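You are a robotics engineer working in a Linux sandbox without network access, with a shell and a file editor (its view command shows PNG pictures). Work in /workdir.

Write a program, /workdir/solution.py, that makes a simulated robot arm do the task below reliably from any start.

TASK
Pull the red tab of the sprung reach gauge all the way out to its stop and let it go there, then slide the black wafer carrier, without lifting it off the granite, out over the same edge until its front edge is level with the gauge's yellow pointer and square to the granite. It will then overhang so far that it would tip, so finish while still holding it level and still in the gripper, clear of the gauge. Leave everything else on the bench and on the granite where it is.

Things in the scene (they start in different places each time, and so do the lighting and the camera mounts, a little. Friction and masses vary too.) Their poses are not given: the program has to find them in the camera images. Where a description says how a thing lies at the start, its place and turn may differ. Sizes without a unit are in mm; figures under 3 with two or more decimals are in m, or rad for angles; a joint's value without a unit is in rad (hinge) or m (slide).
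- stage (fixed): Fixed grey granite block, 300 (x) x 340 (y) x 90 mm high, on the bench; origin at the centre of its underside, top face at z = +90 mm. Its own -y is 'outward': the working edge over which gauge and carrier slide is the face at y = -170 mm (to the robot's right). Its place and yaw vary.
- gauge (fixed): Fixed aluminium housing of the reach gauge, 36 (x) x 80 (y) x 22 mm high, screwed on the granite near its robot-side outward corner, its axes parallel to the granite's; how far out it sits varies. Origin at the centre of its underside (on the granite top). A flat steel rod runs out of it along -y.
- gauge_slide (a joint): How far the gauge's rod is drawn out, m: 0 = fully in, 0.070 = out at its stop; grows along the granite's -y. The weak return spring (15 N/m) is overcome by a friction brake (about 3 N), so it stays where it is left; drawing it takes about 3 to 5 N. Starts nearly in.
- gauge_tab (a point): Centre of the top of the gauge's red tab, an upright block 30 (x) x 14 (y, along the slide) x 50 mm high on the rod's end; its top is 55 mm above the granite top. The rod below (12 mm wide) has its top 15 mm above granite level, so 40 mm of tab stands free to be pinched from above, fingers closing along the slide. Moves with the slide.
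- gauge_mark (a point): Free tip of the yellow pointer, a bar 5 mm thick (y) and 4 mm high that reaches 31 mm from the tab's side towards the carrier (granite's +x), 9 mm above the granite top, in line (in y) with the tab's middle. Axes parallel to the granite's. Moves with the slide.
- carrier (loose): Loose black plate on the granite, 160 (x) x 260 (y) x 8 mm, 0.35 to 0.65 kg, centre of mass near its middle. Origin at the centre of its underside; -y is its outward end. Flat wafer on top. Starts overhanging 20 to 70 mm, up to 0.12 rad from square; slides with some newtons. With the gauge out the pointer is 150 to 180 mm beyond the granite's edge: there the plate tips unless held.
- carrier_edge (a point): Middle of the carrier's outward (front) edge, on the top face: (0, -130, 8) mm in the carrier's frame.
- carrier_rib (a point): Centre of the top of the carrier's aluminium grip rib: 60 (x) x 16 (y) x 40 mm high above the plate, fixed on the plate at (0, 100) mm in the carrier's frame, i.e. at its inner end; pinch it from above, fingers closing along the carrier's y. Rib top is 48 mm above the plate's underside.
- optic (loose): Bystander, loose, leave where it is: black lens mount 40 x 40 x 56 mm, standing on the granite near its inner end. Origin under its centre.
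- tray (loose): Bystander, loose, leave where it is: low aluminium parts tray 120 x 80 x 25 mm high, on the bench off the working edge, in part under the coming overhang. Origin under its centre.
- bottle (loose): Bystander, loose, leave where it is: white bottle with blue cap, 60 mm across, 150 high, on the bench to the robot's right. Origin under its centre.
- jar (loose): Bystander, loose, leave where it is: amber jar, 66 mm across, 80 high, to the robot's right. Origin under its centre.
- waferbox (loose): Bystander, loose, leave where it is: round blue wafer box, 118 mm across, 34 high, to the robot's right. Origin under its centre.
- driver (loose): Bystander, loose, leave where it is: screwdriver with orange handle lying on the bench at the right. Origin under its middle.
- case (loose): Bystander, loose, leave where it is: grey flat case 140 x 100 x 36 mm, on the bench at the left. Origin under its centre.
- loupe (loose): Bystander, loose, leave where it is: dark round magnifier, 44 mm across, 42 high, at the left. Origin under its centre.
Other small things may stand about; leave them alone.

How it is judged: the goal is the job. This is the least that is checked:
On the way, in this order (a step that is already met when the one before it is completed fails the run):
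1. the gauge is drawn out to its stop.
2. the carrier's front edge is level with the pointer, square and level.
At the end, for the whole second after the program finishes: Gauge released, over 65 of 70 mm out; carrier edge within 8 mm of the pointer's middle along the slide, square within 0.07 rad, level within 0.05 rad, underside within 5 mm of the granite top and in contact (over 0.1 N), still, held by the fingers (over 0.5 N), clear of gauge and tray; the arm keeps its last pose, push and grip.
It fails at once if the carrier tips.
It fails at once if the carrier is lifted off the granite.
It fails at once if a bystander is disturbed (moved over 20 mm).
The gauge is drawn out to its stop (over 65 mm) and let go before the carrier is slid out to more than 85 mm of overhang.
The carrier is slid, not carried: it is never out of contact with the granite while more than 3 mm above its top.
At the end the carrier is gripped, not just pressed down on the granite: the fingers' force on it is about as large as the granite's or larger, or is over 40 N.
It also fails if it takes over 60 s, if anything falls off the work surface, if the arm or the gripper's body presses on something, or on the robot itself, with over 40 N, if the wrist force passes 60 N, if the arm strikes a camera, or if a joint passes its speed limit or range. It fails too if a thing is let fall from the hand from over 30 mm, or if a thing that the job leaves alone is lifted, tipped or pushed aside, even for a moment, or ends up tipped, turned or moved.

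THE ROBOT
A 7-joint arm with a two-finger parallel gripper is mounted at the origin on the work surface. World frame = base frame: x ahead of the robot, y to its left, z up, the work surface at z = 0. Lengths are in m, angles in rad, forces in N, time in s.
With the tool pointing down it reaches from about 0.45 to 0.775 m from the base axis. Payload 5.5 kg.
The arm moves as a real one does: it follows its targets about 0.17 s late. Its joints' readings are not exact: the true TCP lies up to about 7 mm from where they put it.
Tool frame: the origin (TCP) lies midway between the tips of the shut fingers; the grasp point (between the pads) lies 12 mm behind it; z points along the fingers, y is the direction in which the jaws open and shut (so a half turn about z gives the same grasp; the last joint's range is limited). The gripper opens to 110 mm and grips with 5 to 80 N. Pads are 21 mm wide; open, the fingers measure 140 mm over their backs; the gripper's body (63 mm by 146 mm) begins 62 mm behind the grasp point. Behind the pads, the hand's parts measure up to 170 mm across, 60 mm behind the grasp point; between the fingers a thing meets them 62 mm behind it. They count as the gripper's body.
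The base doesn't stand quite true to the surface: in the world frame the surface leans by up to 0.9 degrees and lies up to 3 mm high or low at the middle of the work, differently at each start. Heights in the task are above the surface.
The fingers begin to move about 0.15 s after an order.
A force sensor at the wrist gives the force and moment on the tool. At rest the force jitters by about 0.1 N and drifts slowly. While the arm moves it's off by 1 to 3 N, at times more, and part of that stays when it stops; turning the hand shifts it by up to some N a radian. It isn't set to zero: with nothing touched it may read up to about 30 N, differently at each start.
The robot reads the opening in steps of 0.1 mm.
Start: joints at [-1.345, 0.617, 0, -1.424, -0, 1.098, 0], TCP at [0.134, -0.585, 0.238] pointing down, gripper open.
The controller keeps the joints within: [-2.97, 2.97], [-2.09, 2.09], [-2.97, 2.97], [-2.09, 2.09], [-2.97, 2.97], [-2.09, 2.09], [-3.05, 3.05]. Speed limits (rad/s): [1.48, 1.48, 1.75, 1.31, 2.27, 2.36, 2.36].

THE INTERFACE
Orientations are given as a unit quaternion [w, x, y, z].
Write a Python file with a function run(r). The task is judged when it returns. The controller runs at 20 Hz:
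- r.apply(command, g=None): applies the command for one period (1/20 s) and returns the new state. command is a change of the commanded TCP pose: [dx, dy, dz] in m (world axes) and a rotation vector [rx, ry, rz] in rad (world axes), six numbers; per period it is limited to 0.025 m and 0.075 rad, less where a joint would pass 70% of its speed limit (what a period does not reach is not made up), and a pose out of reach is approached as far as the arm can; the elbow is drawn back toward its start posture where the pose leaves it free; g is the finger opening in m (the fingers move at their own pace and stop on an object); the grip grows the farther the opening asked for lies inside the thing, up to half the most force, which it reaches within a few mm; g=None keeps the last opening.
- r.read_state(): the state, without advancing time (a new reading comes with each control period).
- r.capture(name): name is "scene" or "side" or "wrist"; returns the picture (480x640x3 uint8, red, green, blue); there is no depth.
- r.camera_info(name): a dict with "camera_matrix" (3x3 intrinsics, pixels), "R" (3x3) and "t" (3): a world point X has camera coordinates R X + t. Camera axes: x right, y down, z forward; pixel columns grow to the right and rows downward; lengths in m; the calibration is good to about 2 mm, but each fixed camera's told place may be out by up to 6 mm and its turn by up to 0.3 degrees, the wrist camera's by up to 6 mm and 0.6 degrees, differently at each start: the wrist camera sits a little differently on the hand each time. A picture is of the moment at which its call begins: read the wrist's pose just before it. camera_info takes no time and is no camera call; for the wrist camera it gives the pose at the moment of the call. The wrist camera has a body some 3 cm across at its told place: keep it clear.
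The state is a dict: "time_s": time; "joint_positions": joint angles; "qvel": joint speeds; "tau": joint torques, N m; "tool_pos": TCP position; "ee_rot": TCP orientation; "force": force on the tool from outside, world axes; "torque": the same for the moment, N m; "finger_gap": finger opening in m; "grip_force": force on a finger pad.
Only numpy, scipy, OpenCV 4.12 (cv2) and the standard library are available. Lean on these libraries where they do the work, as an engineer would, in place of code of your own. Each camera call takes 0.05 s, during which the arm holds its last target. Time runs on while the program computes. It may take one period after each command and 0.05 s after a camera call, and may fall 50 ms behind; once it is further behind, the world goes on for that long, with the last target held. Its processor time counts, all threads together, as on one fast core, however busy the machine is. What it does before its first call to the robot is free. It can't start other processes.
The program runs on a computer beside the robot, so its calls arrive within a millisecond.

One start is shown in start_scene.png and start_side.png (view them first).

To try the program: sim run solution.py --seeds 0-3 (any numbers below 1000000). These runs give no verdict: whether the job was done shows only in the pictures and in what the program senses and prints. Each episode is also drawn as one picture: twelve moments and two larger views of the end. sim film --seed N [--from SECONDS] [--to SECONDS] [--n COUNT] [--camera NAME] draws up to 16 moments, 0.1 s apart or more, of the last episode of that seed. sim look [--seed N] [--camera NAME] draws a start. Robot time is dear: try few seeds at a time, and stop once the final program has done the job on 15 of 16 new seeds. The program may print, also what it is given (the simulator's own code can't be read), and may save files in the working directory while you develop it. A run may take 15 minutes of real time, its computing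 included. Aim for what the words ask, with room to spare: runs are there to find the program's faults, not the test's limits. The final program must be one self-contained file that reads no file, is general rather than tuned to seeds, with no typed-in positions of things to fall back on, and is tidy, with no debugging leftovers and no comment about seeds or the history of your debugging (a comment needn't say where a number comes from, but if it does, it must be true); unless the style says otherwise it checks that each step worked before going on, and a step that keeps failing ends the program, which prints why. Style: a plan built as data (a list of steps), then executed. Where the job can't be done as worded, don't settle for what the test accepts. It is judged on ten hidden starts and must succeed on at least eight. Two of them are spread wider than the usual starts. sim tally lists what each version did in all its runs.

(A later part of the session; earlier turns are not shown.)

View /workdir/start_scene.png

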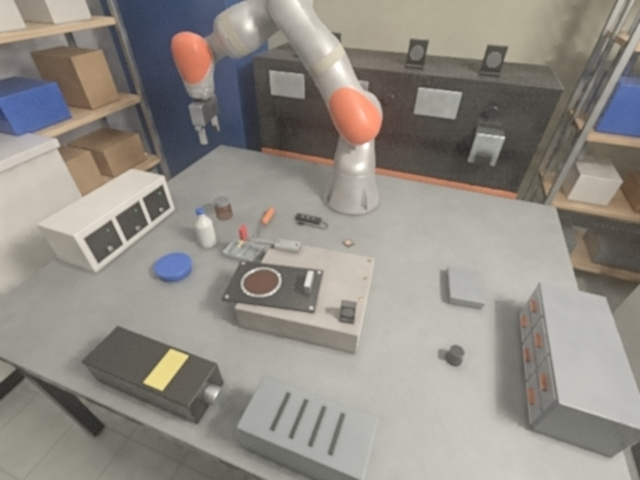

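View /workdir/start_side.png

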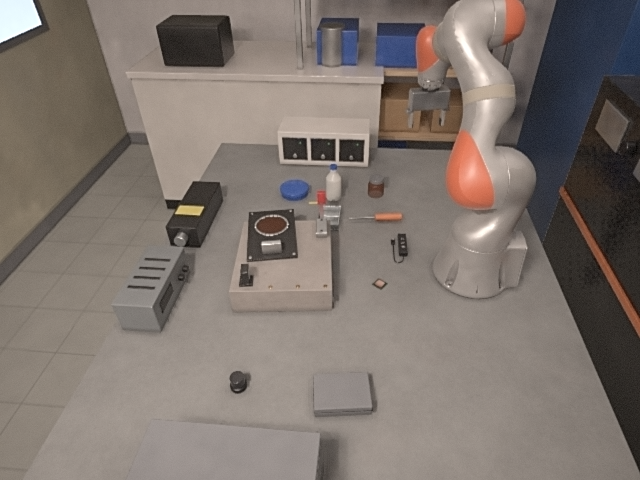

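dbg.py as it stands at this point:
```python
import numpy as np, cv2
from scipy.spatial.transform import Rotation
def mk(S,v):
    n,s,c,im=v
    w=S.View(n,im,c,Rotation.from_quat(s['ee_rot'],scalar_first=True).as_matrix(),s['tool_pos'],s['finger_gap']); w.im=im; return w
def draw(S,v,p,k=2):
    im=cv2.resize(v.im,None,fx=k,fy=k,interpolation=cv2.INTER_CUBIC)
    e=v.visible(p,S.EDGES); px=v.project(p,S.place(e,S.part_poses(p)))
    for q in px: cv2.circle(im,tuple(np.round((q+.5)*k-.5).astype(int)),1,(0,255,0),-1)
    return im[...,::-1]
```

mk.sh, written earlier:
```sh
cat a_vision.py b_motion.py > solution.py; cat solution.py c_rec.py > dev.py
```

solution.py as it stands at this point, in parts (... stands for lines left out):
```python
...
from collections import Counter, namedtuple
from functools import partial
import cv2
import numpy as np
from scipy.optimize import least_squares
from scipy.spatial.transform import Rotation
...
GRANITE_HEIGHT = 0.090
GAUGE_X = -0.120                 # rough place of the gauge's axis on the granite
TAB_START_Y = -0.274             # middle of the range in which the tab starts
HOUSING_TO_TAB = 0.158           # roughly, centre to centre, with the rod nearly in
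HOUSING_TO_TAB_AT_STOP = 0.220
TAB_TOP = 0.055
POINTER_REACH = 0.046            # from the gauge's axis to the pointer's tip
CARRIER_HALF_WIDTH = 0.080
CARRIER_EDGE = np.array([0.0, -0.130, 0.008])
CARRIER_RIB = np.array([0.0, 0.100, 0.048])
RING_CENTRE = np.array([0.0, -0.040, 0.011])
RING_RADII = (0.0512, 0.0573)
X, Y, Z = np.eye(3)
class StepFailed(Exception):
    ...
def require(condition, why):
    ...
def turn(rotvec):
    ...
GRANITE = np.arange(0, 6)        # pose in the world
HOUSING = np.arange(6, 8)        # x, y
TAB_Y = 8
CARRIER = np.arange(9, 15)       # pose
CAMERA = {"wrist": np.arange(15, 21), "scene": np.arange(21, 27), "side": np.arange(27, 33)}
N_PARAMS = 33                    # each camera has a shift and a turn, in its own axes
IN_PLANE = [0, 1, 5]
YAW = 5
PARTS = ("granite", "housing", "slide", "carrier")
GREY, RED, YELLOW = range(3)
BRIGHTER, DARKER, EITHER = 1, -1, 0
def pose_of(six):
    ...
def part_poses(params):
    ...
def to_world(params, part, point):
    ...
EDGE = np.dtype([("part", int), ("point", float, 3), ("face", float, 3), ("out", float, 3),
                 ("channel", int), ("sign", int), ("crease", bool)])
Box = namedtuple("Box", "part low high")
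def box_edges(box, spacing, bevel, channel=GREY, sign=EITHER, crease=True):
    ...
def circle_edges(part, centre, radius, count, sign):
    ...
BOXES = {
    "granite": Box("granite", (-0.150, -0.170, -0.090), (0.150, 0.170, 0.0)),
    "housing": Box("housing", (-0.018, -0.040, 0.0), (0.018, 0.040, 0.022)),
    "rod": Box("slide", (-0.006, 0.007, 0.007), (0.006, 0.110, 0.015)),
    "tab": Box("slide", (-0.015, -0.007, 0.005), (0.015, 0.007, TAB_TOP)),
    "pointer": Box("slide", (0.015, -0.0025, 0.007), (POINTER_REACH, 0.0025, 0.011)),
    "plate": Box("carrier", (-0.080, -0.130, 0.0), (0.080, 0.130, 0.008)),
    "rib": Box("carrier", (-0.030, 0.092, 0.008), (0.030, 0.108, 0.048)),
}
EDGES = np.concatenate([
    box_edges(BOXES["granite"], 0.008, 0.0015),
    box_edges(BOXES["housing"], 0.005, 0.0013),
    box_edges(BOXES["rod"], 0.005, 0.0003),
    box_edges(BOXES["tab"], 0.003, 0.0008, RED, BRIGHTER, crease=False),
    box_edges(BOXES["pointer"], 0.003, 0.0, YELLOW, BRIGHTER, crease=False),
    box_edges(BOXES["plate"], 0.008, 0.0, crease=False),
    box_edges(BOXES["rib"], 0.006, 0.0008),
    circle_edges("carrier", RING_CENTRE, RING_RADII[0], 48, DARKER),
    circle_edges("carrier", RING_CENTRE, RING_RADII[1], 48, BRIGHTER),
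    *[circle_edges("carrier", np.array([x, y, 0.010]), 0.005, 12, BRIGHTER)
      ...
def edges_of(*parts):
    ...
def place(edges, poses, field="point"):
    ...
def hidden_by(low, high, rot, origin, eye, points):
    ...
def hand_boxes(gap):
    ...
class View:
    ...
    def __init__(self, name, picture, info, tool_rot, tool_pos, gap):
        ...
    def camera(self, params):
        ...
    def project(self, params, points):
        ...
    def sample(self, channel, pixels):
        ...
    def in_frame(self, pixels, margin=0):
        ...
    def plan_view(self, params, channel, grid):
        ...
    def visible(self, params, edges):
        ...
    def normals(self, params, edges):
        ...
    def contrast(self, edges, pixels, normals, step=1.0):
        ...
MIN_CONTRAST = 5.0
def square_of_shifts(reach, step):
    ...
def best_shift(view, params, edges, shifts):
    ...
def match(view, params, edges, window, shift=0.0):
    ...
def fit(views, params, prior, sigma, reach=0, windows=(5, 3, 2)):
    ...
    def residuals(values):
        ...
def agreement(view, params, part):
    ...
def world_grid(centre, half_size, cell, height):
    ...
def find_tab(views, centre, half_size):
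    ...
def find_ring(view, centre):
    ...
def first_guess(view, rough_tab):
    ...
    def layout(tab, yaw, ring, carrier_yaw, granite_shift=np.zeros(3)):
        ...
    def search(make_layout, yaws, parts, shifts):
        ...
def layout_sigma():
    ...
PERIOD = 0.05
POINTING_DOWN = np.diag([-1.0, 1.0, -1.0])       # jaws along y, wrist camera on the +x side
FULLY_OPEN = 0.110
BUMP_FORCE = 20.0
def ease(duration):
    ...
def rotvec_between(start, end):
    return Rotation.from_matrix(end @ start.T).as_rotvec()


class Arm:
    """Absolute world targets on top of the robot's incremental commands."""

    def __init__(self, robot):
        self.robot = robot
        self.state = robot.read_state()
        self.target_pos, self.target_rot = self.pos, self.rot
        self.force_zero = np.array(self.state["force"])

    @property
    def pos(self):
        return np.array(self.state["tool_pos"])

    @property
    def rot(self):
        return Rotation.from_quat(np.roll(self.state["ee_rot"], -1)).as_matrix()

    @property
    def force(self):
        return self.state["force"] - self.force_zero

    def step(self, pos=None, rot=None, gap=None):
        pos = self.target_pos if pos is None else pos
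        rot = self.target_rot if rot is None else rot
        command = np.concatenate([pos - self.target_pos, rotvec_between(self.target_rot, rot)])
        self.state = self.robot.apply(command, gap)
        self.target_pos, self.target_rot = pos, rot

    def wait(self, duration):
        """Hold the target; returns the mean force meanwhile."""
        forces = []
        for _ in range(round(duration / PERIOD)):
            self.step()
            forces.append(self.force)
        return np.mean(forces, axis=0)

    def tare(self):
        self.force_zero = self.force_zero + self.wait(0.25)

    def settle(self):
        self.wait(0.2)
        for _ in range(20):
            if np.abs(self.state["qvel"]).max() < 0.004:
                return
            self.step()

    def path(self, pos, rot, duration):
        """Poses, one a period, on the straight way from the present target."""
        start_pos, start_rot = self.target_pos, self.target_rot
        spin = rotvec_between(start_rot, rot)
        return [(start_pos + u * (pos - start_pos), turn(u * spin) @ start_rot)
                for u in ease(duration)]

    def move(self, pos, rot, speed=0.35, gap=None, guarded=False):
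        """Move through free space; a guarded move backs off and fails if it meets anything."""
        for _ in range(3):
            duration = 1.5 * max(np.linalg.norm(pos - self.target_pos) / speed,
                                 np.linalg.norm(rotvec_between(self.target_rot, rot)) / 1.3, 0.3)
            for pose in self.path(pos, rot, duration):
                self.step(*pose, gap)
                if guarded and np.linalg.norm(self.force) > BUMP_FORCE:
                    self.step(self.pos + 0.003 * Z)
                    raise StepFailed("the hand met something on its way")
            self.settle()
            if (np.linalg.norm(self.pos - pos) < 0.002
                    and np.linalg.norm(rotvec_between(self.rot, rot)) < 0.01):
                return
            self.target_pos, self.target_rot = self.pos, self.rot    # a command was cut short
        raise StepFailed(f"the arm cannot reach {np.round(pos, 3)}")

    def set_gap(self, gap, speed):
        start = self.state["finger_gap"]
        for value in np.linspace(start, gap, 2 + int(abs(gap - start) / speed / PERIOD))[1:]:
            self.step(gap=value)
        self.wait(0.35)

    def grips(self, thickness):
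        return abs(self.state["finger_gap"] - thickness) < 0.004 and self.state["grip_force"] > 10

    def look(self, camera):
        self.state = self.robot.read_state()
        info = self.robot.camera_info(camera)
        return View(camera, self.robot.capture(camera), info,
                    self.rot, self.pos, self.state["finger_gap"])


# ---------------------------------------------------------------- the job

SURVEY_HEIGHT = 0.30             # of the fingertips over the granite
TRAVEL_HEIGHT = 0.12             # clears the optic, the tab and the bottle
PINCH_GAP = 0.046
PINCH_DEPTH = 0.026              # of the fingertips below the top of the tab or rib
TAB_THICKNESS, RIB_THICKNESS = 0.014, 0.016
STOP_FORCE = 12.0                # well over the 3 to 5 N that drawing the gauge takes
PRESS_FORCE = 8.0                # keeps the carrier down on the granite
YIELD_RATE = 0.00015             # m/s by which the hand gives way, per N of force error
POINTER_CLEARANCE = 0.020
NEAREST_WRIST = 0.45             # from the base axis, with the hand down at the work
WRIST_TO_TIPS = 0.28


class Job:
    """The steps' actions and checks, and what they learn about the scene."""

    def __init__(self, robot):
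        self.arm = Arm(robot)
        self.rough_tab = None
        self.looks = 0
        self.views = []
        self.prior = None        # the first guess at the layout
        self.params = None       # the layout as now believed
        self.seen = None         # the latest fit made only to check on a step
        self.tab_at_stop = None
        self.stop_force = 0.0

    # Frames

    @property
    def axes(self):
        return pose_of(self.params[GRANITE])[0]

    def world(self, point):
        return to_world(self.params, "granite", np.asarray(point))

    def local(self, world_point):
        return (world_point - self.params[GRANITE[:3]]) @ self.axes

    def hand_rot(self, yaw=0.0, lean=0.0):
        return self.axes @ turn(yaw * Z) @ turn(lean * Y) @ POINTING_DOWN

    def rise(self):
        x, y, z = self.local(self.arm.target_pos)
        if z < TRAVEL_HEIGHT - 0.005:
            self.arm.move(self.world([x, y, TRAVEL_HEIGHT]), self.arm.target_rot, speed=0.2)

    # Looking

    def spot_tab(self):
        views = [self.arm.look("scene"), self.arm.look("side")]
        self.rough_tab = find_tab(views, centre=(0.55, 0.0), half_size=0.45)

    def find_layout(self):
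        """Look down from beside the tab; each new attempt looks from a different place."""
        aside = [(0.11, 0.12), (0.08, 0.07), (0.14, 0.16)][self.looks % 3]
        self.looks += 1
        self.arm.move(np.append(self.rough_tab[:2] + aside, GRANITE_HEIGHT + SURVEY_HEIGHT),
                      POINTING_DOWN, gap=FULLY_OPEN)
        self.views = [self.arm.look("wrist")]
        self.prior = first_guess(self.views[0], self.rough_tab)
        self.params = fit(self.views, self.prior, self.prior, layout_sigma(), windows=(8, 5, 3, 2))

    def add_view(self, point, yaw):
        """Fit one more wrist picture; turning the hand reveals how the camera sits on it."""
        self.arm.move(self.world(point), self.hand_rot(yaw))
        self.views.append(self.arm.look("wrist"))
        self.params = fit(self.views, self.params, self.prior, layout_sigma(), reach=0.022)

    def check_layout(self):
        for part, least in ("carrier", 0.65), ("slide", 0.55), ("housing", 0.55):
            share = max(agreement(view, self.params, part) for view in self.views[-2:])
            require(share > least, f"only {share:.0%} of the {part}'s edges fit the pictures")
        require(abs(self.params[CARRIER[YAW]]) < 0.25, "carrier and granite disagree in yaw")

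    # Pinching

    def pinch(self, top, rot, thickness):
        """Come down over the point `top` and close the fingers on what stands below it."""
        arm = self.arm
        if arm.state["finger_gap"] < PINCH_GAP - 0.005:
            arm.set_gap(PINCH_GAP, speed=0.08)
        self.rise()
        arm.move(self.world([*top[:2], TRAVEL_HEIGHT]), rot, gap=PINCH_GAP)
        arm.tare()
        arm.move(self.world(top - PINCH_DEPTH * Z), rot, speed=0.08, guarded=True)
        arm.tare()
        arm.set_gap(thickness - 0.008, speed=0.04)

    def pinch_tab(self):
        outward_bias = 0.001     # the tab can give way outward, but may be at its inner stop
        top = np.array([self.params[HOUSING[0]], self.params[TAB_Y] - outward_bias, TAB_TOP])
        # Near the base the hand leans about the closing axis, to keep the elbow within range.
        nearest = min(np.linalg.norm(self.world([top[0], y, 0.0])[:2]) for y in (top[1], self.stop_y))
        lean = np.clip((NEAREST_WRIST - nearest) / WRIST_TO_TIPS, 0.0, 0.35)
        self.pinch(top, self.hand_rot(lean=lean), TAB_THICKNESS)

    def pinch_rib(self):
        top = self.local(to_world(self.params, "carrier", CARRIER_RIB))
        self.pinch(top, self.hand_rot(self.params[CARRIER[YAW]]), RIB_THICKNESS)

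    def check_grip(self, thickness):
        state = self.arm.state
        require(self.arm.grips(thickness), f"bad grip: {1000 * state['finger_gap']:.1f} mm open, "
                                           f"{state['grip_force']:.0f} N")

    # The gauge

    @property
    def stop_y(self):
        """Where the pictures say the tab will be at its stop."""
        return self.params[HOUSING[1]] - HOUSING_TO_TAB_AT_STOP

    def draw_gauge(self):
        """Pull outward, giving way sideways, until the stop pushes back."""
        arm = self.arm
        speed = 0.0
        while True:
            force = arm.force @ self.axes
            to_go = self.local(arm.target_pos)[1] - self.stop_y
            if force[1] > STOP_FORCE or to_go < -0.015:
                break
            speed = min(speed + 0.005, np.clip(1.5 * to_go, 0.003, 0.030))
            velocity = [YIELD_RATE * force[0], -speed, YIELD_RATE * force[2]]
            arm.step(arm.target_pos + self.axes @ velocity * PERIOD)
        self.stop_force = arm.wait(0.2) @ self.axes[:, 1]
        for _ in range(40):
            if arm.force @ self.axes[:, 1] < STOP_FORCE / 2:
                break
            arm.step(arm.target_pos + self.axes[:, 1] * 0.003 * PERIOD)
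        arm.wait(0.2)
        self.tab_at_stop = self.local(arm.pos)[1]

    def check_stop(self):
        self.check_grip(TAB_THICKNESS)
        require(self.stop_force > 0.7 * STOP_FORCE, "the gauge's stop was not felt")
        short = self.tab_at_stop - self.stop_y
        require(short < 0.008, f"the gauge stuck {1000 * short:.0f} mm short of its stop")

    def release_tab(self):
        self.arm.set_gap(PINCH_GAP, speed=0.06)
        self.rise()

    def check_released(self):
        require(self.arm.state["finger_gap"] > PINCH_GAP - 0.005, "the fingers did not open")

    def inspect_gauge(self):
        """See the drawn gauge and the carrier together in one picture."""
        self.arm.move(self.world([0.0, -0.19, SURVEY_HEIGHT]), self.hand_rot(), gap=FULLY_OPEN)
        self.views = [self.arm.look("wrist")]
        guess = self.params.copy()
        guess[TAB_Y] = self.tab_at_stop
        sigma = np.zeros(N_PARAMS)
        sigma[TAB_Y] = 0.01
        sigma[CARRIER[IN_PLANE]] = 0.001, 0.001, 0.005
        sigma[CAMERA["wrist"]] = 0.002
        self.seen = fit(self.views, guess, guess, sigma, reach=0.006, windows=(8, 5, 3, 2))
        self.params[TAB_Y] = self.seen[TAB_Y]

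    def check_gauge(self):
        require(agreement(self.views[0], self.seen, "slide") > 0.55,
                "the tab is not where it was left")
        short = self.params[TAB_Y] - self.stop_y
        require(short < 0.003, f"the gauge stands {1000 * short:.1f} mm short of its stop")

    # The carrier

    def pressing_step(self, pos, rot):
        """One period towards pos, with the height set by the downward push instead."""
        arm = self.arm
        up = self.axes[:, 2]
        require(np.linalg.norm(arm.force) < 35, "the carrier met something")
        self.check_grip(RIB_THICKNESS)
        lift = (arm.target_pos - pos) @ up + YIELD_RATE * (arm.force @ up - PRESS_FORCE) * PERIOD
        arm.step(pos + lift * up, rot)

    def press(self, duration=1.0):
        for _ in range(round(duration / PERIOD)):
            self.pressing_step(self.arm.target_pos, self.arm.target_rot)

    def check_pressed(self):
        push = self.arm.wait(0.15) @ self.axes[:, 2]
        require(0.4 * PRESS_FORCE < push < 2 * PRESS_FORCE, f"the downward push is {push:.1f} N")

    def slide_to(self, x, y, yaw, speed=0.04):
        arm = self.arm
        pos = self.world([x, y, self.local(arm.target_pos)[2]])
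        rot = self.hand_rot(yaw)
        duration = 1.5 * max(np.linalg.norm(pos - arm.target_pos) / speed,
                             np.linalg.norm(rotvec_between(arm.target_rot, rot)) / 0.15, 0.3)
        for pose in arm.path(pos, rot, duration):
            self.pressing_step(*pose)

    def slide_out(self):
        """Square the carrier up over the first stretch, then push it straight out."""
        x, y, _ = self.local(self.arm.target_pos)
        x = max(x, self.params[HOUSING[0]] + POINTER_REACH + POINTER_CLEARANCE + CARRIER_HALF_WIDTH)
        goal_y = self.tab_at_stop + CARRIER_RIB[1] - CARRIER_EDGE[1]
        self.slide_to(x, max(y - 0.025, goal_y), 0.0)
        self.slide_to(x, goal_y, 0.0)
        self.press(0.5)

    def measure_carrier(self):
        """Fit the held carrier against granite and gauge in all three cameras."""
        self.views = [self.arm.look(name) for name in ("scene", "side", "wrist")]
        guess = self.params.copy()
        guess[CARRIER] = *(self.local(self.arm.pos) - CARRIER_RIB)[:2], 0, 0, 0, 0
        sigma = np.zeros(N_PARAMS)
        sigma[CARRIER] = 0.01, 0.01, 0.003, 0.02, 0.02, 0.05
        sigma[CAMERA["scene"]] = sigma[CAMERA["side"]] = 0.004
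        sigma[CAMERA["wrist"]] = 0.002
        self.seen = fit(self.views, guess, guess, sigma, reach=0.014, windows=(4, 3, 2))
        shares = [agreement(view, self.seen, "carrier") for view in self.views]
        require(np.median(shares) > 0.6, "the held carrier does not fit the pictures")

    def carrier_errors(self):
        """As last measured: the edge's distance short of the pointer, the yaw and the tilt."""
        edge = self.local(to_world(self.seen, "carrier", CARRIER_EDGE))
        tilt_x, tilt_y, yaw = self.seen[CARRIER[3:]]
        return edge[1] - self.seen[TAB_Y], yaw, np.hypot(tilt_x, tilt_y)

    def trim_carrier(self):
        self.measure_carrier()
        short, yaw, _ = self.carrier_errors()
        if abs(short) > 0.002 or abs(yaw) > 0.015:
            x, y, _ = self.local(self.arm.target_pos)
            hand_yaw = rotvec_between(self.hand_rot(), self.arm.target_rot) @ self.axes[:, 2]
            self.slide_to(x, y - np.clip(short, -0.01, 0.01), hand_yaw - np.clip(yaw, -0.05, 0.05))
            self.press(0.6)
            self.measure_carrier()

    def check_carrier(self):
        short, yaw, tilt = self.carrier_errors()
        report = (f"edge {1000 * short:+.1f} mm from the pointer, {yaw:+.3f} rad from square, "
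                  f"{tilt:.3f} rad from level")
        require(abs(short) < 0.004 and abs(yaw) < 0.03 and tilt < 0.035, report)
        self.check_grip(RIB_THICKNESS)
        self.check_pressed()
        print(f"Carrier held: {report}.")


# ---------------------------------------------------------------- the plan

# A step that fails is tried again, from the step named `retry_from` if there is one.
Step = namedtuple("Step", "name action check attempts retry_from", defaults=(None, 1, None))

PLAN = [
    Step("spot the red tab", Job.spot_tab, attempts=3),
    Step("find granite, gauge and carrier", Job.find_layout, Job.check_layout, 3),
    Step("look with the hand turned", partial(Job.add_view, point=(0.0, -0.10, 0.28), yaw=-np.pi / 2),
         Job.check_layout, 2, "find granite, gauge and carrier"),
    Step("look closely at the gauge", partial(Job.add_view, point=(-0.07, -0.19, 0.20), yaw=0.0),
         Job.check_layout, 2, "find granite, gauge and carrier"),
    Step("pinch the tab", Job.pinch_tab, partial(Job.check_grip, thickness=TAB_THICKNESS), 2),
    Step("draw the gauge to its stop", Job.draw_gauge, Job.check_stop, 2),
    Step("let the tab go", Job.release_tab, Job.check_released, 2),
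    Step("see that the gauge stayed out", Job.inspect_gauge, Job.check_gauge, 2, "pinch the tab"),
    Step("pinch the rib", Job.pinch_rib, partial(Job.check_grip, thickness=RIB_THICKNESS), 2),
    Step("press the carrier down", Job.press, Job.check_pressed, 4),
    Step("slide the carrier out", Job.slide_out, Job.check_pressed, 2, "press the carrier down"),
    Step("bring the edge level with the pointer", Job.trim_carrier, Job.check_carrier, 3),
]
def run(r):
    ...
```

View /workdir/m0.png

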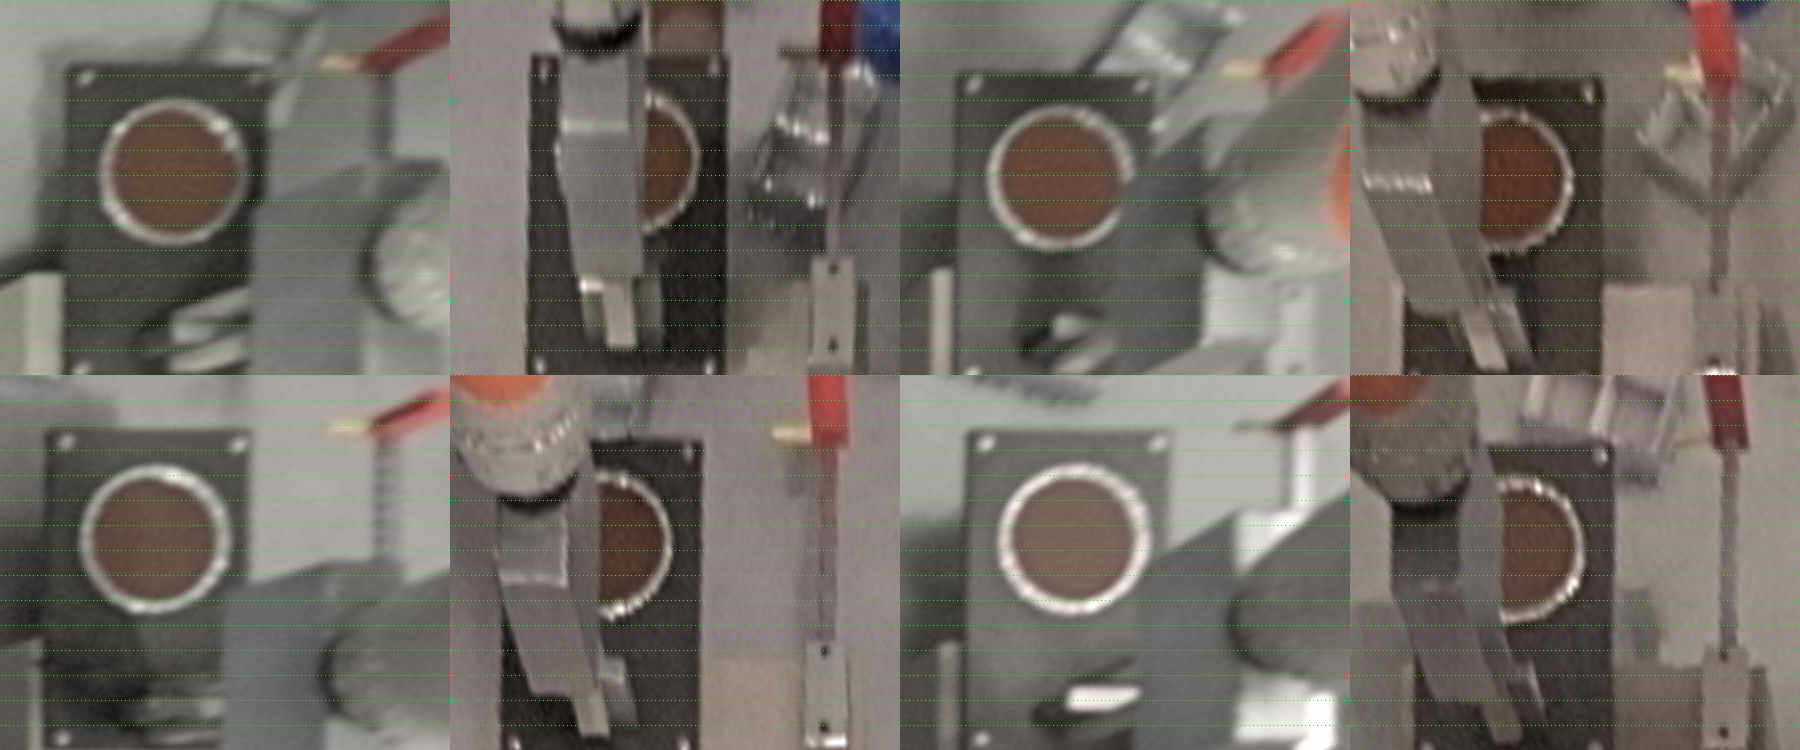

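```bash
cd /workdir; cat > t4.py <<'E'
import pickle,glob,sys,numpy as np,cv2,solution as S
from dbg import *
np.set_printoptions(precision=1,suppress=True,linewidth=200)
rng=np.random.default_rng(0)
for f in sorted(glob.glob('e/r*.pk'))[int(sys.argv[1]):]:
    log,pics,p0=pickle.load(open(f,'rb')); ref=None
    for gain,off,tint in((1,0,0),(.55,0,0),(1.5,0,0),(.6,70,0),(1,0,.1),(1,0,-.1)):
        V=[mk(S,(n,s,c,np.clip(im*gain*np.array([1+tint,1,1-tint])+off+rng.normal(0,3*(ref is not None),im.shape),0,255).astype(np.uint8))) for n,s,c,im in pics[:5]]; W=V[2:5]
        try:
            tab=S.find_tab(V[:2],(.55,0),.45)
            G=S.world_grid((.55,0),.45,.003,.12); m=np.sqrt(np.prod([cv2.GaussianBlur(v.plan_view(np.zeros(33),1,G),(0,0),2.7) for v in V[:2]],0))
            far=np.linalg.norm(G-tab,axis=2)>.05
            g=S.first_guess(W[0],tab); p=S.fit(W[:1],g,g,S.layout_sigma(),windows=(8,5,3,2))
            for n in (2,3): p=S.fit(W[:n],p,g,S.layout_sigma(),reach=.022)
        except S.StepFailed as e: print(f,gain,off,tint,e); continue
        k=np.r_[S.to_world(p,'slide',np.zeros(3)),S.to_world(p,'carrier',S.CARRIER_RIB),p[5],p[7]-p[8]]*1e3
        if ref is None: ref=k
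        print(f,gain,off,tint,'peak %.0f/%.0f'%(m.max(),m[far].max()),k-ref,[round(max(S.agreement(v,p,a) for v in W[1:]),2) for a in S.PARTS])
E
python3 t4.py 0
```

```text
e/r000.pk 1 0 0 peak 54/8 [0. 0. 0. 0. 0. 0. 0. 0.] [0.83, 1.0, 0.92, 1.0]
e/r000.pk 0.55 0 0 peak 28/6 [ 0.1  0.3  0.5  0.2 -0.1  0.2 -0.2 -0.2] [0.86, 0.99, 0.92, 1.0]
e/r000.pk 1.5 0 0 peak 80/13 [ 0.3  0.2  0.5  0.  -0.  -0.  -0.  -0.4] [0.96, 0.99, 0.92, 1.0]
e/r000.pk 0.6 70 0 peak 31/6 [ 0.1  0.2  0.3  0.2 -0.1  0.  -0.2 -0.2] [0.86, 1.0, 0.92, 1.0]
e/r000.pk 1 0 0.1 peak 55/8 [ 0.  -0.  -0.1  0.  -0.  -0.1  0.2  0. ] [0.86, 1.0, 0.92, 1.0]
e/r000.pk 1 0 -0.1 peak 35/9 [ 0.1 -0.1  0.2  0.2 -0.1  0.2 -0.   0.2] [0.89, 1.0, 0.92, 1.0]
e/r001.pk 1 0 0 peak 60/10 [0. 0. 0. 0. 0. 0. 0. 0.] [0.9, 1.0, 0.9, 0.96]
e/r001.pk 0.55 0 0 peak 33/6 [-0.   0.3  0.5  0.3  0.1  0.  -0.7 -0.2] [0.78, 1.0, 0.9, 0.89]
e/r001.pk 1.5 0 0 peak 75/16 [ 0.2  0.4  0.4  0.1 -0.   0.1 -0.1 -0.5] [0.91, 1.0, 0.9, 0.97]
e/r001.pk 0.6 70 0 peak 35/7 [-0.   0.2  0.3  0.1  0.   0.1 -0.3 -0.2] [0.8, 1.0, 0.9, 0.89]
e/r001.pk 1 0 0.1 peak 62/12 [ 0.1  0.2  0.5  0.  -0.   0.2  0.6 -0.2] [0.87, 1.0, 0.9, 0.96]
e/r001.pk 1 0 -0.1 peak 38/10 [ 0.1 -0.1  0.2  0.1  0.   0.  -0.3  0.1] [0.9, 1.0, 0.9, 0.96]
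e/r002.pk 1 0 0 peak 69/9 [0. 0. 0. 0. 0. 0. 0. 0.] [0.83, 0.99, 0.95, 0.99]
e/r002.pk 0.55 0 0 peak 37/6 [ 0.3  0.3  0.6  0.2  0.1 -0.2  1.6 -0.2] [0.69, 0.99, 0.9, 0.97]
e/r002.pk 1.5 0 0 peak 94/14 [-0.1  0.3 -0.   0.3 -0.  -0.2 -1.8 -0.2] [0.92, 0.99, 0.91, 0.99]
e/r002.pk 0.6 70 0 peak 40/6 [ 0.2  0.4  0.3  0.1  0.1 -0.3  1.1 -0.5] [0.69, 1.0, 0.9, 0.98]
e/r002.pk 1 0 0.1 peak 71/12 [-0.1  0.3  0.3  0.2  0.   0.  -1.2 -0.3] [0.84, 1.0, 0.91, 0.99]
e/r002.pk 1 0 -0.1 peak 46/8 [ 0.1 -0.2 -0.2  0.  -0.  -0.1  0.6  0.2] [0.81, 0.99, 0.9, 0.99]
e/r003.pk 1 0 0 peak 70/12 [0. 0. 0. 0. 0. 0. 0. 0.] [0.88, 1.0, 1.0, 1.0]
e/r003.pk 0.55 0 0 peak 38/6 [-0.   0.2  0.3  0.1 -0.   0.1 -0.5 -0.1] [0.76, 1.0, 1.0, 0.99]
e/r003.pk 1.5 0 0 peak 100/18 [ 0.  -0.2 -0.1 -0.  -0.1  0.1  0.5  0.1] [0.91, 1.0, 1.0, 1.0]
e/r003.pk 0.6 70 0 peak 41/8 [ 0.1  0.   0.2  0.   0.   0.1  0.3 -0.1] [0.82, 1.0, 1.0, 0.99]
e/r003.pk 1 0 0.1 peak 72/14 [ 0.  -0.   0.1 -0.   0.  -0.   0.3  0. ] [0.88, 1.0, 1.0, 1.0]
e/r003.pk 1 0 -0.1 peak 54/11 [ 0.1 -0.1  0.2  0.1  0.   0.   0.2  0.1] [0.88, 1.0, 1.0, 1.0]
e/r004.pk 1 0 0 peak 61/11 [0. 0. 0. 0. 0. 0. 0. 0.] [0.97, 1.0, 0.91, 1.0]
e/r004.pk 0.55 0 0 peak 33/7 [-0.2  0.7  0.2  0.5 -0.1 -0.2 -2.1 -0.4] [0.89, 1.0, 0.91, 0.97]
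e/r004.pk 1.5 0 0 peak 84/15 [-0.2  0.3 -0.2  0.4 -0.1 -0.2 -1.4 -0. ] [1.0, 1.0, 0.91, 1.0]
e/r004.pk 0.6 70 0 peak 36/7 [ 0.1  0.1  0.2  0.3 -0.  -0.3  0.2 -0. ] [0.91, 1.0, 0.91, 0.98]
e/r004.pk 1 0 0.1 peak 64/13 [-0.3  0.3 -0.2  0.3 -0.1 -0.  -2.1 -0.1] [0.96, 1.0, 0.91, 1.0]
e/r004.pk 1 0 -0.1 peak 39/12 [ 0.1 -0.2  0.   0.   0.  -0.2  0.7  0.2] [0.96, 1.0, 0.91, 1.0]
e/r005.pk 1 0 0 peak 35/9 [0. 0. 0. 0. 0. 0. 0. 0.] [0.91, 0.97, 0.94, 1.0]
e/r005.pk 0.55 0 0 peak 19/6 [ 0.3 -0.   0.1 -0.2  0.   0.1  1.3 -0.2] [0.78, 0.96, 0.9, 1.0]
e/r005.pk 1.5 0 0 peak 51/14 [ 0.4 -0.1  0.  -0.1 -0.   0.1  1.7 -0. ] [0.97, 0.99, 0.9, 1.0]
e/r005.pk 0.6 70 0 peak 20/6 [ 0.5 -0.1  0.4 -0.3  0.1 -0.   2.6 -0.2] [0.81, 0.99, 0.9, 1.0]
e/r005.pk 1 0 0.1 peak 34/8 [-0.   0.1  0.1  0.2 -0.   0.  -0.8 -0.1] [0.91, 0.97, 0.9, 1.0]
e/r005.pk 1 0 -0.1 peak 18/4 [ 0.4 -0.7 -0.1 -0.2  0.   0.2  2.8  0.5] [0.94, 1.0, 0.9, 1.0]
```

```bash
cd /workdir; python3 - <<'E'
s=open('b_motion.py').read()
s=s.replace('''    Step("look with the hand turned", partial(Job.add_view, point=(0.0, -0.10, 0.28), yaw=-np.pi / 2),
''','''    Step("look with the hand turned",
         partial(Job.add_view, point=(0.0, -0.10, 0.28), yaw=-np.pi / 2),
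''').replace('''    Step("look closely at the gauge", partial(''','''    Step("look closely at the gauge",
         partial(''').replace('''for y in (top[1], self.stop_y))''','''
                      for y in (top[1], self.stop_y))''').replace("[:2]) \n","[:2])\n")
open('b_motion.py','w').write(s)
E
sh mk.sh; awk 'length>100' solution.py; sed -n '/^# -* the job/,$p' solution.py; sim run solution.py --seeds 100-105 | grep -v 'done: [slfpd]'
```

```text
            origin + np.array([[0, 0, 0], [x, y, 0], [x, params[TAB_Y], 0], carrier_origin]) @ rot.T)
# ---------------------------------------------------------------- the job

SURVEY_HEIGHT = 0.30             # of the fingertips over the granite
TRAVEL_HEIGHT = 0.12             # clears the optic, the tab and the bottle
PINCH_GAP = 0.046
PINCH_DEPTH = 0.026              # of the fingertips below the top of the tab or rib
TAB_THICKNESS, RIB_THICKNESS = 0.014, 0.016
STOP_FORCE = 12.0                # well over the 3 to 5 N that drawing the gauge takes
PRESS_FORCE = 8.0                # keeps the carrier down on the granite
YIELD_RATE = 0.00015             # m/s by which the hand gives way, per N of force error
POINTER_CLEARANCE = 0.020
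NEAREST_WRIST = 0.45             # from the base axis, with the hand down at the work
WRIST_TO_TIPS = 0.28


class Job:
    """The steps' actions and checks, and what they learn about the scene."""

    def __init__(self, robot):
        self.arm = Arm(robot)
        self.rough_tab = None
        self.looks = 0
        self.views = []
        self.prior = None        # the first guess at the layout
        self.params = None       # the layout as now believed
        self.seen = None         # the latest fit made only to check on a step
        self.tab_at_stop = None
        self.stop_force = 0.0

    # Frames

    @property
    def axes(self):
        return pose_of(self.params[GRANITE])[0]

    def world(self, point):
        return to_world(self.params, "granite", np.asarray(point))

    def local(self, world_point):
        return (world_point - self.params[GRANITE[:3]]) @ self.axes

    def hand_rot(self, yaw=0.0, lean=0.0):
        return self.axes @ turn(yaw * Z) @ turn(lean * Y) @ POINTING_DOWN

    def rise(self):
        x, y, z = self.local(self.arm.target_pos)
        if z < TRAVEL_HEIGHT - 0.005:
            self.arm.move(self.world([x, y, TRAVEL_HEIGHT]), self.arm.target_rot, speed=0.2)

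    # Looking

    def spot_tab(self):
        views = [self.arm.look("scene"), self.arm.look("side")]
        self.rough_tab = find_tab(views, centre=(0.55, 0.0), half_size=0.45)

    def find_layout(self):
        """Look down from beside the tab; each new attempt looks from a different place."""
        aside = [(0.11, 0.12), (0.08, 0.07), (0.14, 0.16)][self.looks % 3]
        self.looks += 1
        self.arm.move(np.append(self.rough_tab[:2] + aside, GRANITE_HEIGHT + SURVEY_HEIGHT),
                      POINTING_DOWN, gap=FULLY_OPEN)
        self.views = [self.arm.look("wrist")]
        self.prior = first_guess(self.views[0], self.rough_tab)
        self.params = fit(self.views, self.prior, self.prior, layout_sigma(), windows=(8, 5, 3, 2))

    def add_view(self, point, yaw):
        """Fit one more wrist picture; turning the hand reveals how the camera sits on it."""
        self.arm.move(self.world(point), self.hand_rot(yaw))
        self.views.append(self.arm.look("wrist"))
        self.params = fit(self.views, self.params, self.prior, layout_sigma(), reach=0.022)

    def check_layout(self):
        for part, least in ("carrier", 0.65), ("slide", 0.55), ("housing", 0.55):
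            share = max(agreement(view, self.params, part) for view in self.views[-2:])
            require(share > least, f"only {share:.0%} of the {part}'s edges fit the pictures")
        require(abs(self.params[CARRIER[YAW]]) < 0.25, "carrier and granite disagree in yaw")

    # Pinching

    def pinch(self, top, rot, thickness):
        """Come down over the point `top` and close the fingers on what stands below it."""
        arm = self.arm
        if arm.state["finger_gap"] < PINCH_GAP - 0.005:
            arm.set_gap(PINCH_GAP, speed=0.08)
        self.rise()
        arm.move(self.world([*top[:2], TRAVEL_HEIGHT]), rot, gap=PINCH_GAP)
        arm.tare()
        arm.move(self.world(top - PINCH_DEPTH * Z), rot, speed=0.08, guarded=True)
        arm.tare()
        arm.set_gap(thickness - 0.008, speed=0.04)

    def pinch_tab(self):
        outward_bias = 0.001     # the tab can give way outward, but may be at its inner stop
        top = np.array([self.params[HOUSING[0]], self.params[TAB_Y] - outward_bias, TAB_TOP])
        # Near the base the hand leans about the closing axis, to keep the elbow within range.
        nearest = min(np.linalg.norm(self.world([top[0], y, 0.0])[:2])
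                      for y in (top[1], self.stop_y))
        lean = np.clip((NEAREST_WRIST - nearest) / WRIST_TO_TIPS, 0.0, 0.35)
        self.pinch(top, self.hand_rot(lean=lean), TAB_THICKNESS)

    def pinch_rib(self):
        top = self.local(to_world(self.params, "carrier", CARRIER_RIB))
        self.pinch(top, self.hand_rot(self.params[CARRIER[YAW]]), RIB_THICKNESS)

    def check_grip(self, thickness):
        state = self.arm.state
        require(self.arm.grips(thickness), f"bad grip: {1000 * state['finger_gap']:.1f} mm open, "
                                           f"{state['grip_force']:.0f} N")

    # The gauge

    @property
    def stop_y(self):
        """Where the pictures say the tab will be at its stop."""
        return self.params[HOUSING[1]] - HOUSING_TO_TAB_AT_STOP

    def draw_gauge(self):
        """Pull outward, giving way sideways, until the stop pushes back."""
        arm = self.arm
        speed = 0.0
        while True:
            force = arm.force @ self.axes
            to_go = self.local(arm.target_pos)[1] - self.stop_y
            if force[1] > STOP_FORCE or to_go < -0.015:
                break
            speed = min(speed + 0.005, np.clip(1.5 * to_go, 0.003, 0.030))
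            velocity = [YIELD_RATE * force[0], -speed, YIELD_RATE * force[2]]
            arm.step(arm.target_pos + self.axes @ velocity * PERIOD)
        self.stop_force = arm.wait(0.2) @ self.axes[:, 1]
        for _ in range(40):
            if arm.force @ self.axes[:, 1] < STOP_FORCE / 2:
                break
            arm.step(arm.target_pos + self.axes[:, 1] * 0.003 * PERIOD)
        arm.wait(0.2)
        self.tab_at_stop = self.local(arm.pos)[1]

    def check_stop(self):
        self.check_grip(TAB_THICKNESS)
        require(self.stop_force > 0.7 * STOP_FORCE, "the gauge's stop was not felt")
        short = self.tab_at_stop - self.stop_y
        require(short < 0.008, f"the gauge stuck {1000 * short:.0f} mm short of its stop")

    def release_tab(self):
        self.arm.set_gap(PINCH_GAP, speed=0.06)
        self.rise()

    def check_released(self):
        require(self.arm.state["finger_gap"] > PINCH_GAP - 0.005, "the fingers did not open")

    def inspect_gauge(self):
        """See the drawn gauge and the carrier together in one picture."""
        self.arm.move(self.world([0.0, -0.19, SURVEY_HEIGHT]), self.hand_rot(), gap=FULLY_OPEN)
        self.views = [self.arm.look("wrist")]
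        guess = self.params.copy()
        guess[TAB_Y] = self.tab_at_stop
        sigma = np.zeros(N_PARAMS)
        sigma[TAB_Y] = 0.01
        sigma[CARRIER[IN_PLANE]] = 0.001, 0.001, 0.005
        sigma[CAMERA["wrist"]] = 0.002
        self.seen = fit(self.views, guess, guess, sigma, reach=0.006, windows=(8, 5, 3, 2))
        self.params[TAB_Y] = self.seen[TAB_Y]

    def check_gauge(self):
        require(agreement(self.views[0], self.seen, "slide") > 0.55,
                "the tab is not where it was left")
        short = self.params[TAB_Y] - self.stop_y
        require(short < 0.003, f"the gauge stands {1000 * short:.1f} mm short of its stop")

    # The carrier

    def pressing_step(self, pos, rot):
        """One period towards pos, with the height set by the downward push instead."""
        arm = self.arm
        up = self.axes[:, 2]
        require(np.linalg.norm(arm.force) < 35, "the carrier met something")
        self.check_grip(RIB_THICKNESS)
        lift = (arm.target_pos - pos) @ up + YIELD_RATE * (arm.force @ up - PRESS_FORCE) * PERIOD
        arm.step(pos + lift * up, rot)

    def press(self, duration=1.0):
        for _ in range(round(duration / PERIOD)):
            self.pressing_step(self.arm.target_pos, self.arm.target_rot)

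    def check_pressed(self):
        push = self.arm.wait(0.15) @ self.axes[:, 2]
        require(0.4 * PRESS_FORCE < push < 2 * PRESS_FORCE, f"the downward push is {push:.1f} N")

    def slide_to(self, x, y, yaw, speed=0.04):
        arm = self.arm
        pos = self.world([x, y, self.local(arm.target_pos)[2]])
        rot = self.hand_rot(yaw)
        duration = 1.5 * max(np.linalg.norm(pos - arm.target_pos) / speed,
                             np.linalg.norm(rotvec_between(arm.target_rot, rot)) / 0.15, 0.3)
        for pose in arm.path(pos, rot, duration):
            self.pressing_step(*pose)

    def slide_out(self):
        """Square the carrier up over the first stretch, then push it straight out."""
        x, y, _ = self.local(self.arm.target_pos)
        x = max(x, self.params[HOUSING[0]] + POINTER_REACH + POINTER_CLEARANCE + CARRIER_HALF_WIDTH)
        goal_y = self.tab_at_stop + CARRIER_RIB[1] - CARRIER_EDGE[1]
        self.slide_to(x, max(y - 0.025, goal_y), 0.0)
        self.slide_to(x, goal_y, 0.0)
        self.press(0.5)

    def measure_carrier(self):
        """Fit the held carrier against granite and gauge in all three cameras."""
        self.views = [self.arm.look(name) for name in ("scene", "side", "wrist")]
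        guess = self.params.copy()
        guess[CARRIER] = *(self.local(self.arm.pos) - CARRIER_RIB)[:2], 0, 0, 0, 0
        sigma = np.zeros(N_PARAMS)
        sigma[CARRIER] = 0.01, 0.01, 0.003, 0.02, 0.02, 0.05
        sigma[CAMERA["scene"]] = sigma[CAMERA["side"]] = 0.004
        sigma[CAMERA["wrist"]] = 0.002
        self.seen = fit(self.views, guess, guess, sigma, reach=0.014, windows=(4, 3, 2))
        shares = [agreement(view, self.seen, "carrier") for view in self.views]
        require(np.median(shares) > 0.6, "the held carrier does not fit the pictures")

    def carrier_errors(self):
        """As last measured: the edge's distance short of the pointer, the yaw and the tilt."""
        edge = self.local(to_world(self.seen, "carrier", CARRIER_EDGE))
        tilt_x, tilt_y, yaw = self.seen[CARRIER[3:]]
        return edge[1] - self.seen[TAB_Y], yaw, np.hypot(tilt_x, tilt_y)

    def trim_carrier(self):
        self.measure_carrier()
        short, yaw, _ = self.carrier_errors()
        if abs(short) > 0.002 or abs(yaw) > 0.015:
            x, y, _ = self.local(self.arm.target_pos)
            hand_yaw = rotvec_between(self.hand_rot(), self.arm.target_rot) @ self.axes[:, 2]
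            self.slide_to(x, y - np.clip(short, -0.01, 0.01), hand_yaw - np.clip(yaw, -0.05, 0.05))
            self.press(0.6)
            self.measure_carrier()

    def check_carrier(self):
        short, yaw, tilt = self.carrier_errors()
        report = (f"edge {1000 * short:+.1f} mm from the pointer, {yaw:+.3f} rad from square, "
                  f"{tilt:.3f} rad from level")
        require(abs(short) < 0.004 and abs(yaw) < 0.03 and tilt < 0.035, report)
        self.check_grip(RIB_THICKNESS)
        self.check_pressed()
        print(f"Carrier held: {report}.")


# ---------------------------------------------------------------- the plan

# A step that fails is tried again, from the step named `retry_from` if there is one.
Step = namedtuple("Step", "name action check attempts retry_from", defaults=(None, 1, None))

PLAN = [
    Step("spot the red tab", Job.spot_tab, attempts=3),
    Step("find granite, gauge and carrier", Job.find_layout, Job.check_layout, 3),
    Step("look with the hand turned",
         partial(Job.add_view, point=(0.0, -0.10, 0.28), yaw=-np.pi / 2),
         Job.check_layout, 2, "find granite, gauge and carrier"),
    Step("look closely at the gauge",
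         partial(Job.add_view, point=(-0.07, -0.19, 0.20), yaw=0.0),
         Job.check_layout, 2, "find granite, gauge and carrier"),
    Step("pinch the tab", Job.pinch_tab, partial(Job.check_grip, thickness=TAB_THICKNESS), 2),
    Step("draw the gauge to its stop", Job.draw_gauge, Job.check_stop, 2),
    Step("let the tab go", Job.release_tab, Job.check_released, 2),
    Step("see that the gauge stayed out", Job.inspect_gauge, Job.check_gauge, 2, "pinch the tab"),
    Step("pinch the rib", Job.pinch_rib, partial(Job.check_grip, thickness=RIB_THICKNESS), 2),
    Step("press the carrier down", Job.press, Job.check_pressed, 4),
    Step("slide the carrier out", Job.slide_out, Job.check_pressed, 2, "press the carrier down"),
    Step("bring the edge level with the pointer", Job.trim_carrier, Job.check_carrier, 3),
]


def run(r):
    job = Job(r)
    names = [step.name for step in PLAN]
    failures = Counter()
    index = 0
    while index < len(PLAN):
        step = PLAN[index]
        try:
            step.action(job)
            if step.check:
                step.check(job)
        except StepFailed as why:
            failures[step.name] += 1
            print(f"Failed to {step.name} ({failures[step.name]} of {step.attempts}): {why}.")
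            if failures[step.name] == step.attempts:
                print("Stopping; the arm keeps its pose and grip.")
                return
            index = names.index(step.retry_from or step.name)
        else:
            print(f"{job.arm.state['time_s']:4.1f} s  done: {step.name}")
            index += 1
seed 100: ran (42.22 s, 0.37 s of it while the program computed)
  peaks (forces smoothed over 0.04 s; joint_speed as a share of its limit): {'wrist_N': 17.15, 'joint_speed': 0.59}
  printed:
    Carrier held: edge -0.3 mm from the pointer, -0.007 rad from square, 0.009 rad from level.
    40.9 s  done: bring the edge level with the pointer
seed 101: ran (41.43 s, 0.43 s of it while the program computed)
  peaks (forces smoothed over 0.04 s; joint_speed as a share of its limit): {'wrist_N': 16.66, 'joint_speed': 0.56}
  printed:
    Carrier held: edge -0.4 mm from the pointer, -0.005 rad from square, 0.001 rad from level.
    40.1 s  done: bring the edge level with the pointer
seed 102: ran (40.94 s, 0.44 s of it while the program computed)
  peaks (forces smoothed over 0.04 s; joint_speed as a share of its limit): {'wrist_N': 17.7, 'joint_speed': 0.59}
  printed:
    Carrier held: edge -0.4 mm from the pointer, -0.003 rad from square, 0.004 rad from level.
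    39.6 s  done: bring the edge level with the pointer
seed 103: ran (41.45 s, 0.45 s of it while the program computed)
  peaks (forces smoothed over 0.04 s; joint_speed as a share of its limit): {'wrist_N': 17.53, 'joint_speed': 0.57}
  printed:
    Carrier held: edge -0.9 mm from the pointer, -0.006 rad from square, 0.012 rad from level.
    40.1 s  done: bring the edge level with the pointer
seed 104: ran (40.47 s, 0.42 s of it while the program computed)
  peaks (forces smoothed over 0.04 s; joint_speed as a share of its limit): {'wrist_N': 16.57, 'joint_speed': 0.57}
  printed:
    Carrier held: edge +0.6 mm from the pointer, -0.004 rad from square, 0.005 rad from level.
    39.2 s  done: bring the edge level with the pointer
seed 105: ran (41.85 s, 0.45 s of it while the program computed)
  peaks (forces smoothed over 0.04 s; joint_speed as a share of its limit): {'wrist_N': 16.61, 'joint_speed': 0.55}
  printed:
    Carrier held: edge -0.2 mm from the pointer, -0.005 rad from square, 0.004 rad from level.
    40.5 s  done: bring the edge level with the pointer
seed 100 drawn, picture: /workdir/pics/film_19_100.png
seed 101 drawn, picture: /workdir/pics/film_19_101.png
seed 102 drawn, picture: /workdir/pics/film_19_102.png
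seed 103 drawn, picture: /workdir/pics/film_19_103.png
seed 104 drawn, picture: /workdir/pics/film_19_104.png
seed 105 drawn, picture: /workdir/pics/film_19_105.png
6 run
```

```bash
cd /workdir; sim run solution.py --seeds 106-110 | grep -v 'done: \|printed\|drawn'; sim run solution.py --seeds 111-115 | grep -v 'done: \|printed'; sim tally solution.py
```

```text
seed 106: ran (42.63 s, 0.47 s of it while the program computed)
  peaks (forces smoothed over 0.04 s; joint_speed as a share of its limit): {'wrist_N': 17.12, 'joint_speed': 0.58}
    Carrier held: edge -1.0 mm from the pointer, -0.002 rad from square, 0.007 rad from level.
seed 107: ran (41.32 s, 0.47 s of it while the program computed)
  peaks (forces smoothed over 0.04 s; joint_speed as a share of its limit): {'wrist_N': 17.18, 'joint_speed': 0.57}
    Carrier held: edge -0.4 mm from the pointer, -0.002 rad from square, 0.006 rad from level.
seed 108: ran (41.51 s, 0.46 s of it while the program computed)
  peaks (forces smoothed over 0.04 s; joint_speed as a share of its limit): {'wrist_N': 17.07, 'joint_speed': 0.58}
    Carrier held: edge -0.0 mm from the pointer, -0.005 rad from square, 0.009 rad from level.
seed 109: ran (42.93 s, 0.38 s of it while the program computed)
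  peaks (forces smoothed over 0.04 s; joint_speed as a share of its limit): {'wrist_N': 16.5, 'joint_speed': 0.56}
    Carrier held: edge -0.2 mm from the pointer, -0.005 rad from square, 0.002 rad from level.
seed 110: ran (41.73 s, 0.48 s of it while the program computed)
  peaks (forces smoothed over 0.04 s; joint_speed as a share of its limit): {'wrist_N': 17.03, 'joint_speed': 0.56}
    Carrier held: edge -0.1 mm from the pointer, -0.008 rad from square, 0.011 rad from level.
5 run
seed 111: ran (41.59 s, 0.44 s of it while the program computed)
  peaks (forces smoothed over 0.04 s; joint_speed as a share of its limit): {'wrist_N': 15.75, 'joint_speed': 0.56}
    Carrier held: edge -1.0 mm from the pointer, -0.005 rad from square, 0.006 rad from level.
seed 112: ran (41.09 s, 0.44 s of it while the program computed)
  peaks (forces smoothed over 0.04 s; joint_speed as a share of its limit): {'wrist_N': 16.6, 'joint_speed': 0.6}
    Carrier held: edge -0.0 mm from the pointer, -0.000 rad from square, 0.017 rad from level.
seed 113: ran (41.57 s, 0.47 s of it while the program computed)
  peaks (forces smoothed over 0.04 s; joint_speed as a share of its limit): {'wrist_N': 17.11, 'joint_speed': 0.56}
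    Carrier held: edge -0.3 mm from the pointer, -0.005 rad from square, 0.011 rad from level.
seed 114: ran (39.88 s, 0.43 s of it while the program computed)
  peaks (forces smoothed over 0.04 s; joint_speed as a share of its limit): {'wrist_N': 17.56, 'joint_speed': 0.58}
    Carrier held: edge -0.8 mm from the pointer, -0.004 rad from square, 0.008 rad from level.
seed 115: ran (41.48 s, 0.42 s of it while the program computed)
  peaks (forces smoothed over 0.04 s; joint_speed as a share of its limit): {'wrist_N': 17.02, 'joint_speed': 0.57}
    Carrier held: edge +0.2 mm from the pointer, -0.005 rad from square, 0.012 rad from level.
seed 111 drawn, picture: /workdir/pics/film_29_111.png
seed 112 drawn, picture: /workdir/pics/film_29_112.png
seed 113 drawn, picture: /workdir/pics/film_29_113.png
seed 114 drawn, picture: /workdir/pics/film_29_114.png
seed 115 drawn, picture: /workdir/pics/film_29_115.png
5 run
version 1, p0.py: 1 runs, on seeds 0; peak wrist force 0 N, highest fall 0 mm, largest shift of a thing to be left alone 0 mm
version 2, p1.py: 6 runs, on seeds 0-5; peak wrist force 2 N, highest fall 0 mm, largest shift of a thing to be left alone 0 mm
version 3, dev.py: 2 runs, on seeds 0-1; peak wrist force 35 N, highest fall 0 mm, largest shift of a thing to be left alone 0 mm
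version 4, dev.py: 4 runs, on seeds 2-5; peak wrist force 18 N, highest fall 0 mm, largest shift of a thing to be left alone 0 mm
version 5, solution.py as it stands: 16 runs, on seeds 100-115; peak wrist force 18 N, highest fall 0 mm, largest shift of a thing to be left alone 0 mm
```

View /workdir/pics/film_29_112.png

```bash
cd /workdir; grep -n -i 'seed\|pickle\|open(\|debug' solution.py; grep -n 'print(' solution.py; wc -l solution.py
```

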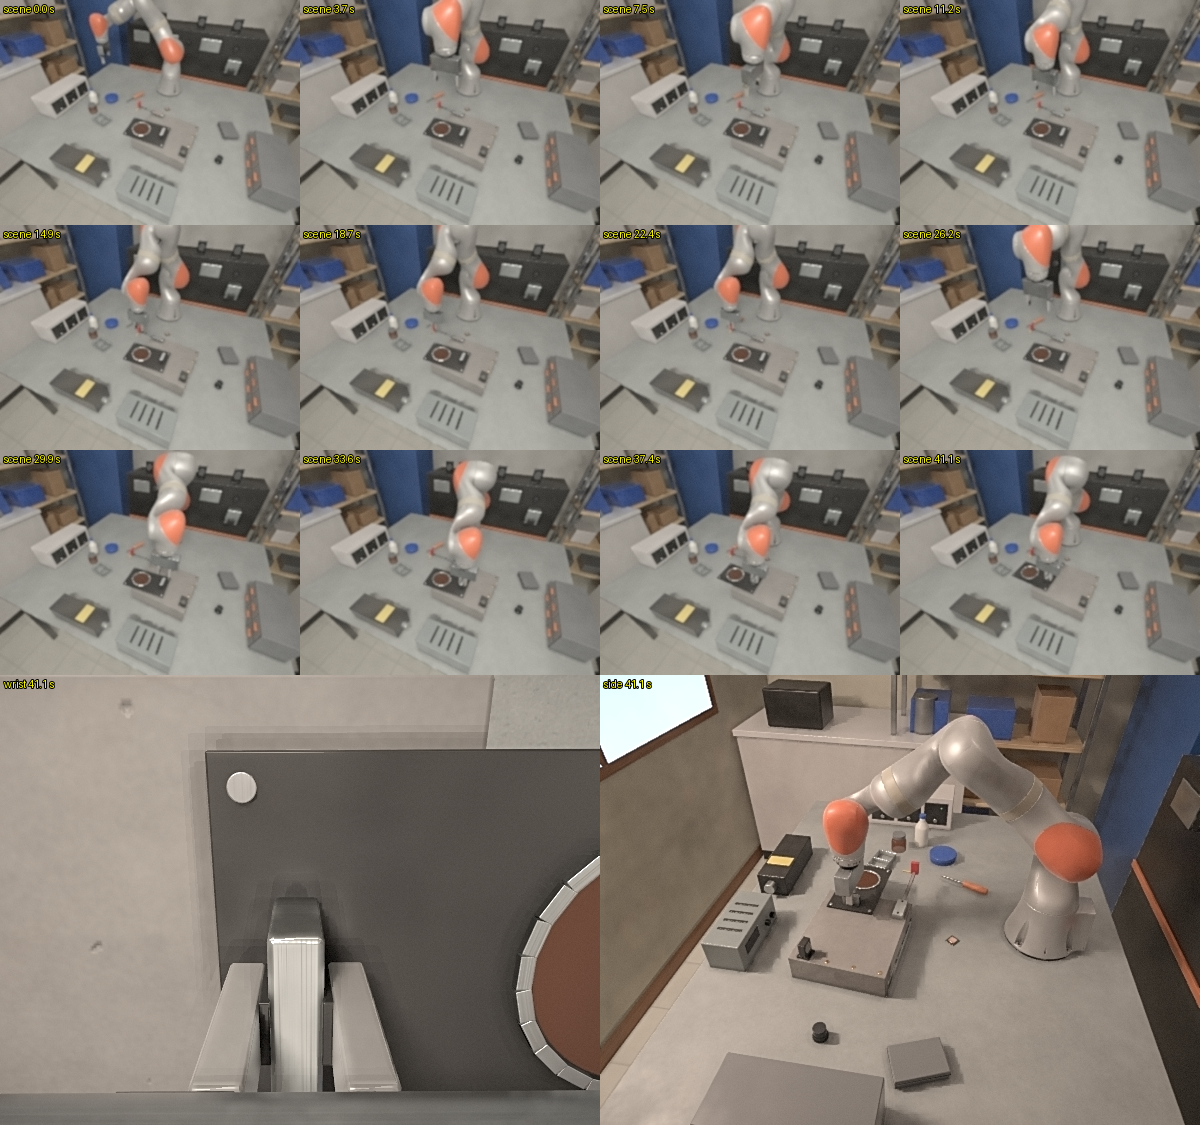

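```text
745:        print(f"Carrier held: {report}.")
786:            print(f"Failed to {step.name} ({failures[step.name]} of {step.attempts}): {why}.")
788:                print("Stopping; the arm keeps its pose and grip.")
792:            print(f"{job.arm.state['time_s']:4.1f} s  done: {step.name}")
793 solution.py
```

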